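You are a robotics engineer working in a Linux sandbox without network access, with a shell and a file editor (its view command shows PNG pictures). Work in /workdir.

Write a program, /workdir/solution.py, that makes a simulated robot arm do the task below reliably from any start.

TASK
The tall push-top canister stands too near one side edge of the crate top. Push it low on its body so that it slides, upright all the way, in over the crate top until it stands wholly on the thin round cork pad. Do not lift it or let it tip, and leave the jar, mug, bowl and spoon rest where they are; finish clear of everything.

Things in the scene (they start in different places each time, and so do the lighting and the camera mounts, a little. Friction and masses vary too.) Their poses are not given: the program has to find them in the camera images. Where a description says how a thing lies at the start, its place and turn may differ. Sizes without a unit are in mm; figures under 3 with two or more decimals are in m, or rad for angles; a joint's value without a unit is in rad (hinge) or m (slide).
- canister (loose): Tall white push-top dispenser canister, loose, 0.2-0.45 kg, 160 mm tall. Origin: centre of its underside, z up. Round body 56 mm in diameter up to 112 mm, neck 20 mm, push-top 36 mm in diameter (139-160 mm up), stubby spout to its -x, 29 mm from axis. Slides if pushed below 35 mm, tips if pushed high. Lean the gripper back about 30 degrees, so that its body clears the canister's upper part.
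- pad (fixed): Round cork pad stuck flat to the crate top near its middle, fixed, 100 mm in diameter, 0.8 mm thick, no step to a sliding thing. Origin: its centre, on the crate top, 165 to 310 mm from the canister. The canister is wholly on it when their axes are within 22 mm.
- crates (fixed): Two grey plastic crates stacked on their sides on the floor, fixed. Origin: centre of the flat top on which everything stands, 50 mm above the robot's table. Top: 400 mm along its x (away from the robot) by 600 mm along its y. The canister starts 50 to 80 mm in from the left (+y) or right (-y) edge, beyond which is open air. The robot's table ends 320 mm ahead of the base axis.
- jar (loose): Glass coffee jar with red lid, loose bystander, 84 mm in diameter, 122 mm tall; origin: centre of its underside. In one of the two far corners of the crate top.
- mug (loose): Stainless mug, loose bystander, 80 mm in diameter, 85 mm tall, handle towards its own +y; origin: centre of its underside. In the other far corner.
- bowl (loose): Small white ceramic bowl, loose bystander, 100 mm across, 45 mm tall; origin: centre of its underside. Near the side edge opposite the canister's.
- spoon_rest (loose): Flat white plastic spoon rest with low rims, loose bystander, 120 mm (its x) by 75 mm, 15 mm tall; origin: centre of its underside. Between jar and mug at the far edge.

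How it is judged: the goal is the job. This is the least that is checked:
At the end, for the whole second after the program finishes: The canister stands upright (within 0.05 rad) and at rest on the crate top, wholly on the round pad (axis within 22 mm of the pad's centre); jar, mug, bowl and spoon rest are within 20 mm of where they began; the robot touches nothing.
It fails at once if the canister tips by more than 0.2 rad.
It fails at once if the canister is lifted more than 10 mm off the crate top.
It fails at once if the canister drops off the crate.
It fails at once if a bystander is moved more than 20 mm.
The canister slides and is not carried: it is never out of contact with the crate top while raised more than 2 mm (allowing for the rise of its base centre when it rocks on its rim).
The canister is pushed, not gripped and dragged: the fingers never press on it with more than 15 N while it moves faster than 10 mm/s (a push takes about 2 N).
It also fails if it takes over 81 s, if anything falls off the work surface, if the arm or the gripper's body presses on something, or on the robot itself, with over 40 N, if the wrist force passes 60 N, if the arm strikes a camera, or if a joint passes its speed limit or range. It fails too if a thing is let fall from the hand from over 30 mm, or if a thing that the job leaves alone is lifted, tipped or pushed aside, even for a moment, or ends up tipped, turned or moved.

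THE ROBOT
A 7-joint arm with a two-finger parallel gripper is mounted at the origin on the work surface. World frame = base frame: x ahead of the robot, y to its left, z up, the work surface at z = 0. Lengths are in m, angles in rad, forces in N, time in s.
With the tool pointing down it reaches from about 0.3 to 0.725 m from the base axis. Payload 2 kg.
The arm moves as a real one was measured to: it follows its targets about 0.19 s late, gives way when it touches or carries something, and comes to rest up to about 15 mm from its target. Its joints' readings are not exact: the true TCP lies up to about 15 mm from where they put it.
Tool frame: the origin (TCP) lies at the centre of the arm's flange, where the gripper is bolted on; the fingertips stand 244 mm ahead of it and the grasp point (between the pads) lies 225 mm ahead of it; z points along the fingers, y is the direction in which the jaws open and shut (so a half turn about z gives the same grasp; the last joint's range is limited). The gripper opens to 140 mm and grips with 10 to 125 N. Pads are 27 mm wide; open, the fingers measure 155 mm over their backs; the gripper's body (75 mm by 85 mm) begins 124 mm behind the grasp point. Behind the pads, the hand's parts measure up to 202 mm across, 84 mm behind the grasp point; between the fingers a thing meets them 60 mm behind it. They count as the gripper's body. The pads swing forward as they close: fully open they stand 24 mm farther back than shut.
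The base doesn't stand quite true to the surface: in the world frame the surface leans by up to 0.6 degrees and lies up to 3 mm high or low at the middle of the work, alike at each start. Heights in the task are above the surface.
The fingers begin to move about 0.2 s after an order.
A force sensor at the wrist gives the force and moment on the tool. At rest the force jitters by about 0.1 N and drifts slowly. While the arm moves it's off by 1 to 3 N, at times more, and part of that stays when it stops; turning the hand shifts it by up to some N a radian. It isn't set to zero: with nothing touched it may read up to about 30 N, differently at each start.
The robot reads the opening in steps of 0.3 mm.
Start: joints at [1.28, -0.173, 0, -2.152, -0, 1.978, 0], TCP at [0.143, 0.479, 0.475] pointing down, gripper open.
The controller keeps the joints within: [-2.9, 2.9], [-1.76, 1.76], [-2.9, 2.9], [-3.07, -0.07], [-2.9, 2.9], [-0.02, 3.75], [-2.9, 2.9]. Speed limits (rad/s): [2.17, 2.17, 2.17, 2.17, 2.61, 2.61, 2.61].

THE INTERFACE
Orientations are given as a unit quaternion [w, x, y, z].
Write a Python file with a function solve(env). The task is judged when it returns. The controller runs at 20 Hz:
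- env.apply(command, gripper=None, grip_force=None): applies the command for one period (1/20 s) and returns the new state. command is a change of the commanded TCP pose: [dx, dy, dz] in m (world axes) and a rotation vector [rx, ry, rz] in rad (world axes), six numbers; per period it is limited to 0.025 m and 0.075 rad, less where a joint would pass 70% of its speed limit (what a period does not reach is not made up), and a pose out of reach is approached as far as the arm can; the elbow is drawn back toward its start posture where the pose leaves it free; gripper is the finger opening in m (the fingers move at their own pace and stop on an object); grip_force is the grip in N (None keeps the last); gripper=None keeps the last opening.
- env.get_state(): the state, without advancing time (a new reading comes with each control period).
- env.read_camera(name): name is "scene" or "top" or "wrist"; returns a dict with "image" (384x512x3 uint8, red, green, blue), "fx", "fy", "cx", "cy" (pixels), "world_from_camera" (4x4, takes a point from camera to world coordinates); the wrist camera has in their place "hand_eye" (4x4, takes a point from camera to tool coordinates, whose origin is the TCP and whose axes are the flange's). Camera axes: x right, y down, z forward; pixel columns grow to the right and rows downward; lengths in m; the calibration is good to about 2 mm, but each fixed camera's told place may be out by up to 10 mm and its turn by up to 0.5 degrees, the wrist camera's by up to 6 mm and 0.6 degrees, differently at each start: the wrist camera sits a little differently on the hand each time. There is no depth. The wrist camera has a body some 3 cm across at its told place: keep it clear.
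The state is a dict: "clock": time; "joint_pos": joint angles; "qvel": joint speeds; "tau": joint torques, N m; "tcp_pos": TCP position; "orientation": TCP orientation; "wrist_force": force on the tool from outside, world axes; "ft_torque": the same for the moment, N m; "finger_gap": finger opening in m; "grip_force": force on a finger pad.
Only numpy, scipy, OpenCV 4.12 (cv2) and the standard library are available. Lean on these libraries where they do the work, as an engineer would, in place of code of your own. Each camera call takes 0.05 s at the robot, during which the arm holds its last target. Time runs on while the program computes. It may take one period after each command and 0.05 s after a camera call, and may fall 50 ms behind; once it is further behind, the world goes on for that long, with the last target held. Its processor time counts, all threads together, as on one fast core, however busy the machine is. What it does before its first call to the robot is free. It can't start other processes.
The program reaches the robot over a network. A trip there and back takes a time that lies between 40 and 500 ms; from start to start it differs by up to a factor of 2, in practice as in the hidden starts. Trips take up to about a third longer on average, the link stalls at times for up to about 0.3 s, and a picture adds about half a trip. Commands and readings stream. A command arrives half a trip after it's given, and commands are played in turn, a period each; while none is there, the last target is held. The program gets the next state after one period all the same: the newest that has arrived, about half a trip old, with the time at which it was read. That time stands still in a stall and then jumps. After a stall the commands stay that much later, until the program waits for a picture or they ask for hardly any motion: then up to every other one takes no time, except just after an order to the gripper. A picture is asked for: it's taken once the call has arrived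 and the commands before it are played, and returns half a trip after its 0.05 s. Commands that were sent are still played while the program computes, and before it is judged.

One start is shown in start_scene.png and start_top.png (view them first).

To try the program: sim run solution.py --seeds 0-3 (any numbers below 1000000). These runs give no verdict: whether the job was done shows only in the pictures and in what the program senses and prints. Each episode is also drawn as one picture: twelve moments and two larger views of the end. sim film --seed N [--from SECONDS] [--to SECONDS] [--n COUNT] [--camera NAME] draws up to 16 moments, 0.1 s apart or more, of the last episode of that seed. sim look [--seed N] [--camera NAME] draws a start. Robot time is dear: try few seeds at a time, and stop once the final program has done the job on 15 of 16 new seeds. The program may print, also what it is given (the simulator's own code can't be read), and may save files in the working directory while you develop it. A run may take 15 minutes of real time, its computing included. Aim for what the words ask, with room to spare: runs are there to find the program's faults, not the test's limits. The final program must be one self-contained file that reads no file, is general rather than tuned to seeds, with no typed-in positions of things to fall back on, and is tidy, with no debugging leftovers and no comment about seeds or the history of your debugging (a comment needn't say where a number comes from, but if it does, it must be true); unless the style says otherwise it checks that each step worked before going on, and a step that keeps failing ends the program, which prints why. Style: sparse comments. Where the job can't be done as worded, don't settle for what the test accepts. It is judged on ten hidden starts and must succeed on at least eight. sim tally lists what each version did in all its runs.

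View /workdir/start_scene.png

View /workdir/start_top.png

```bash
cd /workdir; ls -la; sim --help; sim run --help; sim look --help; sim film --help; nproc; python3 -V
```

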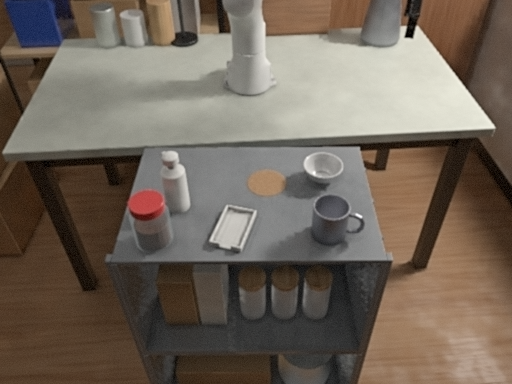

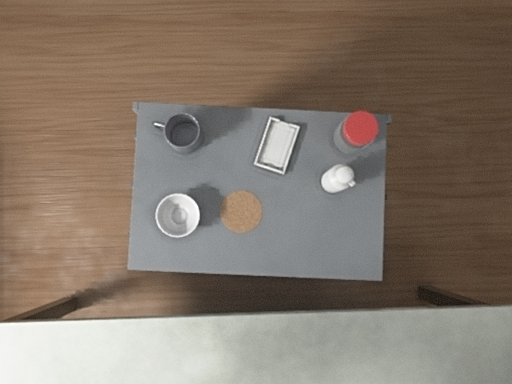

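```text
total 520
drwxr-xr-x  3 agent agent   4096 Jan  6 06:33 .
drwxr-xr-x 23 root  root    4096 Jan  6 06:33 ..
drwxr-xr-x  2 agent agent   4096 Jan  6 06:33 pics
-rw-r--r--  1 agent agent 267875 Jan  1  1970 start_scene.png
-rw-r--r--  1 agent agent 247234 Jan  1  1970 start_top.png
usage: sim [-h] {run,look,film,tally} ...

positional arguments:
  {run,look,film,tally}

options:
  -h, --help            show this help message and exit
usage: sim run [-h] [--seeds SEEDS] [--film] program

positional arguments:
  program

options:
  -h, --help     show this help message and exit
  --seeds SEEDS
  --film
usage: sim look [-h] [--seed SEED] [--camera CAMERA]

options:
  -h, --help       show this help message and exit
  --seed SEED
  --camera CAMERA
usage: sim film [-h] [--seed SEED] [--from START] [--to STOP] [--n N]
                [--camera CAMERA]

options:
  -h, --help       show this help message and exit
  --seed SEED
  --from START
  --to STOP
  --n N
  --camera CAMERA
4
Python 3.13.15
```

```bash
cd /workdir; mkdir -p d; cat > grab.py <<'E'
import numpy as np, cv2, pickle, os, time
def solve(env):
    s=env.get_state()
    out={'s':s}
    for n in ('scene','top','wrist'):
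        out[n]=env.read_camera(n)
    print(s)
    for n in ('scene','top','wrist'):
        print(n,{k:(np.round(v,3).tolist()) for k,v in out[n].items() if k!='image'})
    print(env.get_state()['clock'])
    k=len(os.listdir('d'))
    pickle.dump(out,open(f'd/g_{time.time_ns()}.pkl','wb'))
E
sim run grab.py --seeds 0-1; ls d pics; sim look --seed 2; sim tally
```

```text
seed 0: ran (2.02 s)
  peaks (forces smoothed over 0.04 s; joint_speed as a share of its limit): {'wrist_N': 0.05, 'joint_speed': 0.0}
  printed:
    {'clock': 0.0, 'joint_pos': array([ 1.27997208e+00, -1.74222131e-01, -3.98096176e-04, -2.15096910e+00,
           -9.78690311e-08,  1.97857127e+00,  5.94100313e-06]), 'qvel': array([-0.00233364, -0.00133452, -0.00185572,  0.00027662,  0.00116427,
            0.00338327,  0.00034512]), 'tau': array([  0.20706774, -25.25474672,   0.09388946,  23.66209624,
             0.66225407,   2.47019272,  -0.04186971]), 'tcp_pos': array([0.14357968, 0.47898309, 0.47586808]), 'orientation': array([-5.72218701e-04,  8.02222595e-01,  5.97024350e-01,  7.11165128e-04]), 'wrist_force': array([  7.28175408,  13.97139114, -23.40053946]), 'ft_torque': array([ 0.35922312, -0.45509548, -0.1617141 ]), 'grip_force': 0.0, 'finger_gap': 0.139988}
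    scene {'fx': 466.617, 'fy': 466.617, 'cx': 262.272, 'cy': 181.83, 'world_from_camera': [[0.061, 0.702, -0.709, 1.428], [0.998, -0.037, 0.049, -0.066], [0.008, -0.711, -0.703, 0.89], [0.0, 0.0, 0.0, 1.0]]}
    top {'fx': 507.567, 'fy': 507.567, 'cx': 259.07, 'cy': 192.151, 'world_from_camera': [[-0.01, -0.996, 0.085, 0.536], [-1.0, 0.01, -0.003, -0.023], [0.002, -0.085, -0.996, 1.224], [0.0, 0.0, 0.0, 1.0]]}
    wrist {'fx': 272.965, 'fy': 272.965, 'cx': 255.175, 'cy': 189.473, 'hand_eye': [[0.0, 0.974, 0.226, -0.076], [-1.0, -0.0, 0.0, -0.022], [0.0, -0.226, 0.974, 0.021], [0.0, 0.0, 0.0, 1.0]]}
    0.6583
seed 1: ran (2.08 s)
  peaks (forces smoothed over 0.04 s; joint_speed as a share of its limit): {'wrist_N': 0.05, 'joint_speed': 0.0}
  printed:
    {'clock': 0.0, 'joint_pos': array([ 1.27997595e+00, -1.74218578e-01, -4.03502617e-04, -2.15097296e+00,
            9.97258873e-07,  1.97858152e+00, -1.72163209e-06]), 'qvel': array([-0.00200232, -0.00049309,  0.00246695,  0.00223667,  0.00144868,
            0.00166348,  0.00099423]), 'tau': array([  0.21033646, -25.23042429,   0.10558214,  23.69104938,
             0.68392018,   2.47953424,  -0.04225054]), 'tcp_pos': array([0.1435807 , 0.47898372, 0.47586538]), 'orientation': array([-5.73842606e-04,  8.02220869e-01,  5.97026667e-01,  7.11728167e-04]), 'wrist_force': array([  2.07390215, -13.33654651,  -6.03460995]), 'ft_torque': array([-0.15308441,  0.03543955, -0.14640016]), 'grip_force': 0.0, 'finger_gap': 0.139988}
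    scene {'fx': 466.617, 'fy': 466.617, 'cx': 262.272, 'cy': 181.83, 'world_from_camera': [[0.094, 0.687, -0.721, 1.433], [0.996, -0.057, 0.075, -0.086], [0.01, -0.724, -0.689, 0.848], [0.0, 0.0, 0.0, 1.0]]}
    top {'fx': 507.567, 'fy': 507.567, 'cx': 259.07, 'cy': 192.151, 'world_from_camera': [[-0.02, -0.995, 0.095, 0.513], [-1.0, 0.02, 0.003, -0.011], [-0.005, -0.095, -0.995, 1.242], [0.0, 0.0, 0.0, 1.0]]}
    wrist {'fx': 272.965, 'fy': 272.965, 'cx': 255.175, 'cy': 189.473, 'hand_eye': [[0.0, 0.974, 0.226, -0.076], [-1.0, -0.0, 0.0, -0.022], [0.0, -0.226, 0.974, 0.021], [0.0, 0.0, 0.0, 1.0]]}
    0.7167
2 run
d:
g_1799217226767517029.pkl
g_1799217226801818941.pkl

pics:
picture: /workdir/pics/look_1.png
version 1, grab.py: 2 runs, on seeds 0-1; peak wrist force 0 N, highest fall 0 mm, largest shift of a thing to be left alone 0 mm
The program as it stands hasn't run.
```

```bash
cd /workdir; sed -i '/print/d' grab.py; sed -i '/for n in/{N;/k=len/s/.*\n//}' grab.py; cat grab.py; sim run grab.py --seeds 2-9 | grep seed; cat > mont.py <<'E'
import pickle,glob,cv2,numpy as np
fs=sorted(glob.glob('d/g_*.pkl'))
D=[pickle.load(open(f,'rb')) for f in fs]
for n in ('top','scene'):
    ims=[d[n]['image'][:,:,::-1] for d in D]
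    while len(ims)%4: ims.append(ims[0]*0)
    cv2.imwrite(f'm_{n}.png',np.vstack([np.hstack(ims[i:i+4]) for i in range(0,len(ims),4)]))
cv2.imwrite('m_wrist.png',D[0]['wrist']['image'][:,:,::-1])
E
python3 mont.py
```

View /workdir/m_top.png

View /workdir/m_scene.png

View /workdir/m_wrist.png

```text
import numpy as np, cv2, pickle, os, time
def solve(env):
    s=env.get_state()
    out={'s':s}
    for n in ('scene','top','wrist'):
        out[n]=env.read_camera(n)
    k=len(os.listdir('d'))
    pickle.dump(out,open(f'd/g_{time.time_ns()}.pkl','wb'))
seed 2: ran (1.94 s)
seed 3: ran (2.0 s)
seed 4: ran (1.97 s)
seed 5: ran (2.01 s)
seed 6: ran (2.13 s)
seed 7: ran (1.93 s)
seed 8: ran (2.25 s)
seed 9: ran (2.01 s)
```

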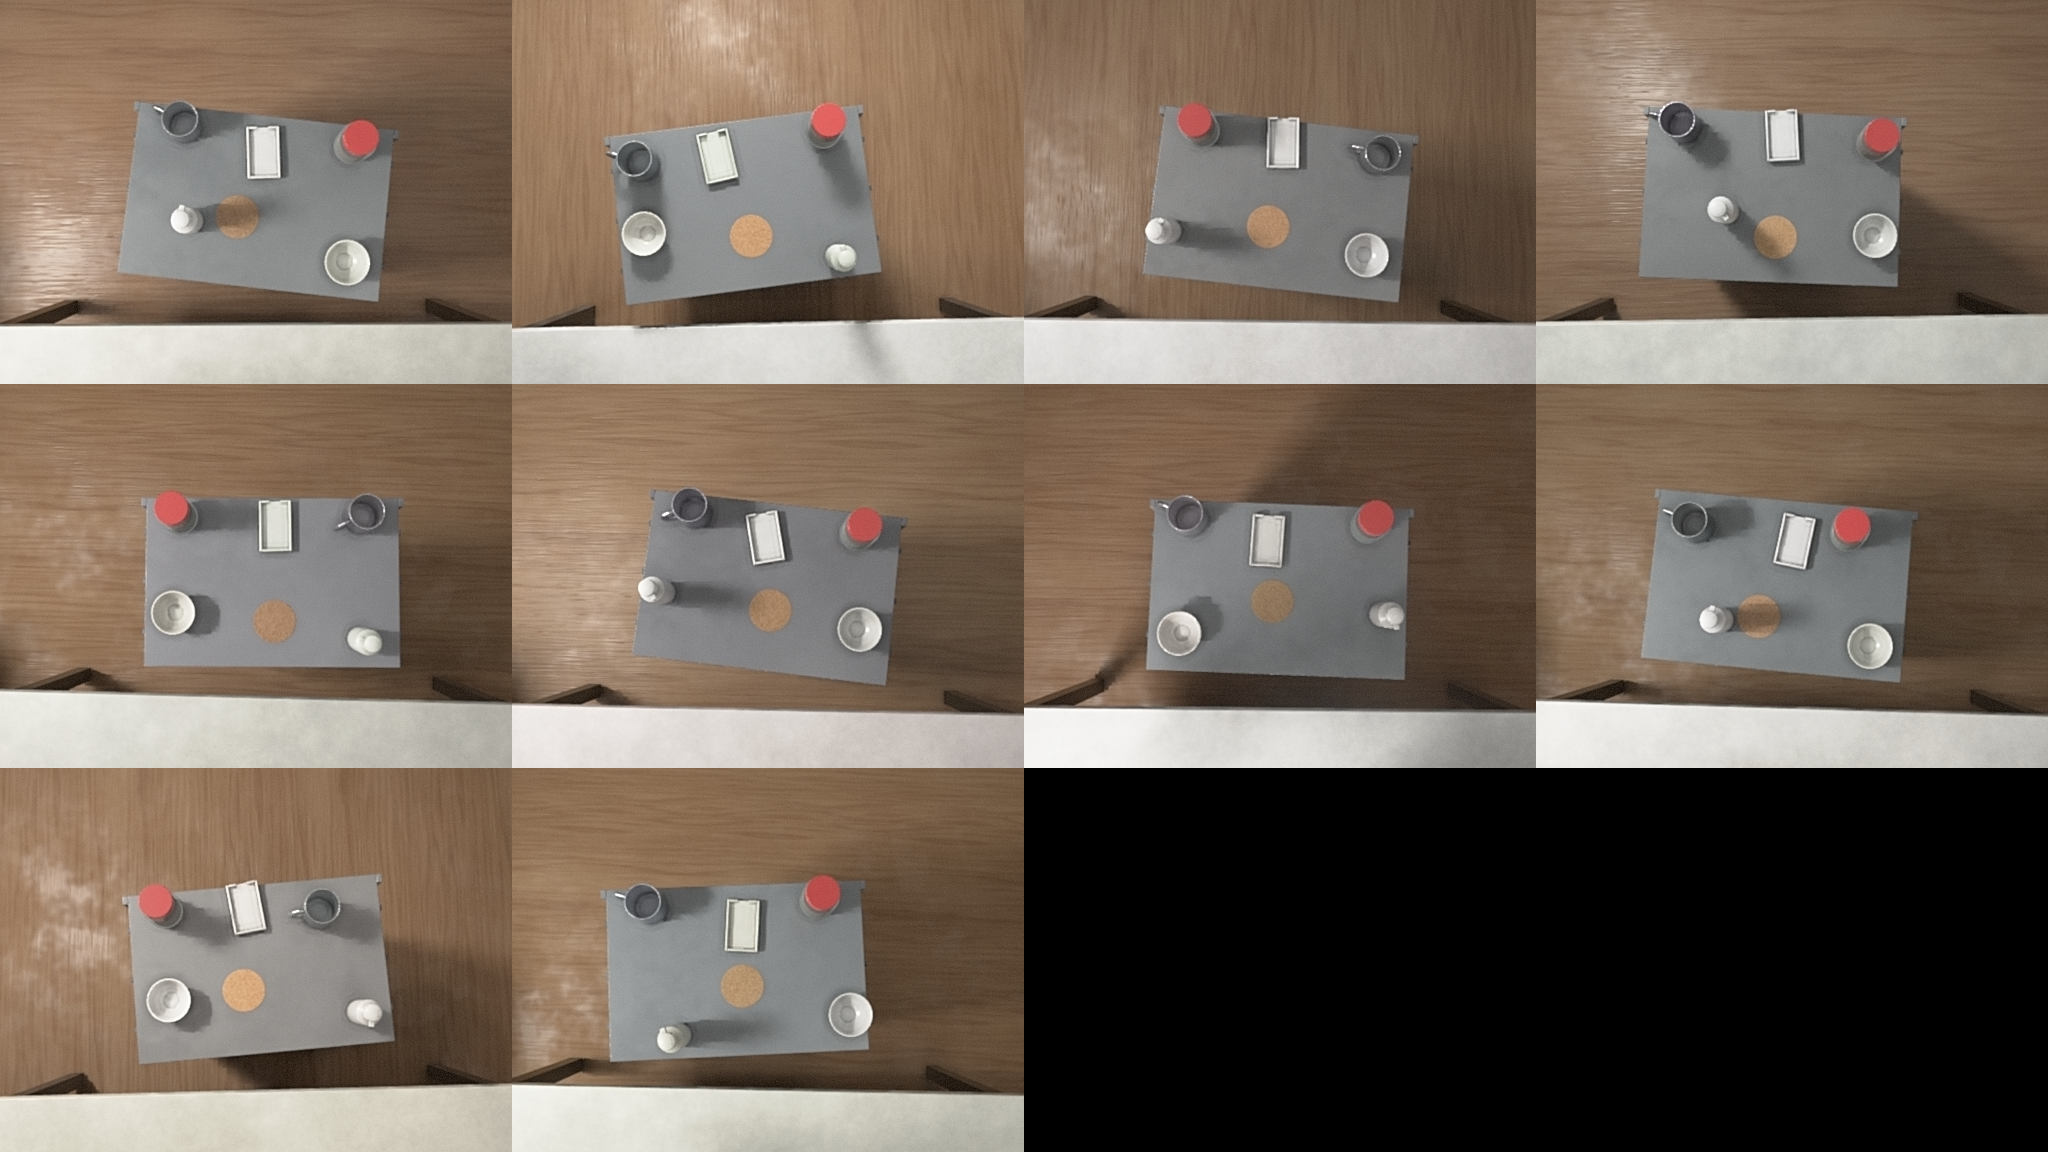

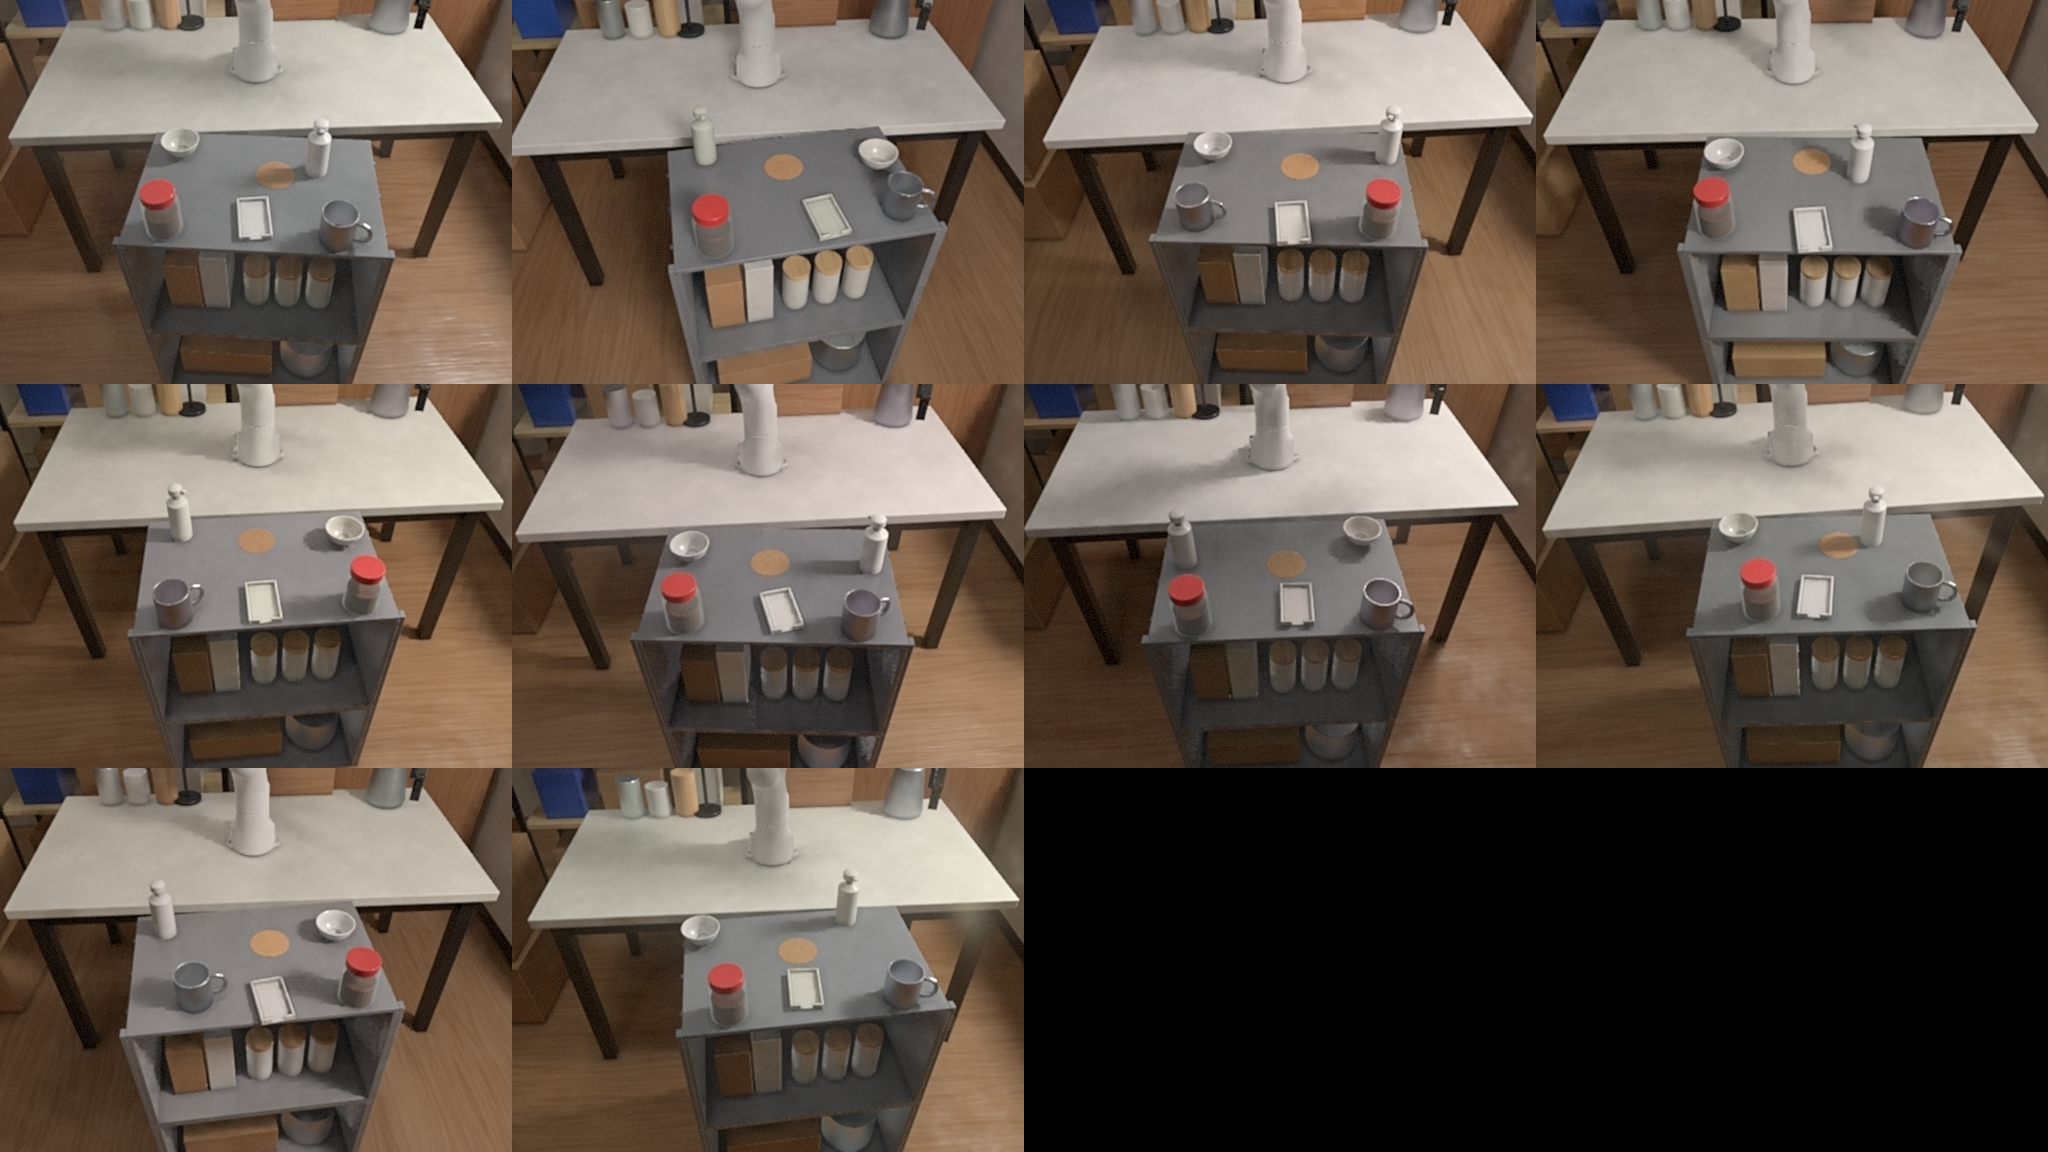

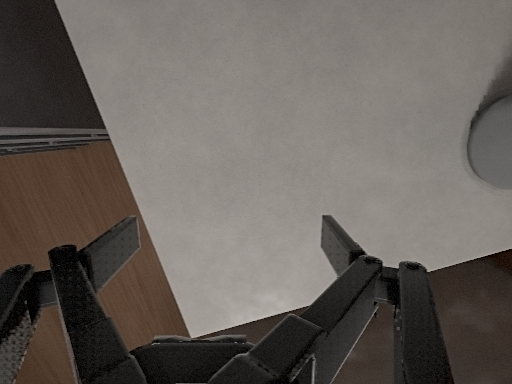

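```bash
cd /workdir; time (for s in $(seq 10 39); do sim look --seed $s --camera top; done) | tail -3; python3 -c "
import cv2,glob,numpy as np
fs=sorted(glob.glob('pics/look_*.png'),key=lambda f:int(f.split('_')[-1][:-4]))[1:]
ims=[cv2.imread(f) for f in fs];print(ims[0].shape,len(ims))
ims=[cv2.resize(i,(512,384))[70:330,90:430] for i in ims]
cv2.imwrite('m.png',np.vstack([np.hstack(ims[i:i+6]) for i in range(0,len(ims),6)]))"
```

View /workdir/m.png

```text
picture: /workdir/pics/look_29.png
picture: /workdir/pics/look_30.png
picture: /workdir/pics/look_31.png
(384, 512, 3) 30

real	0m59.131s
user	0m0.981s
sys	0m0.190s
```

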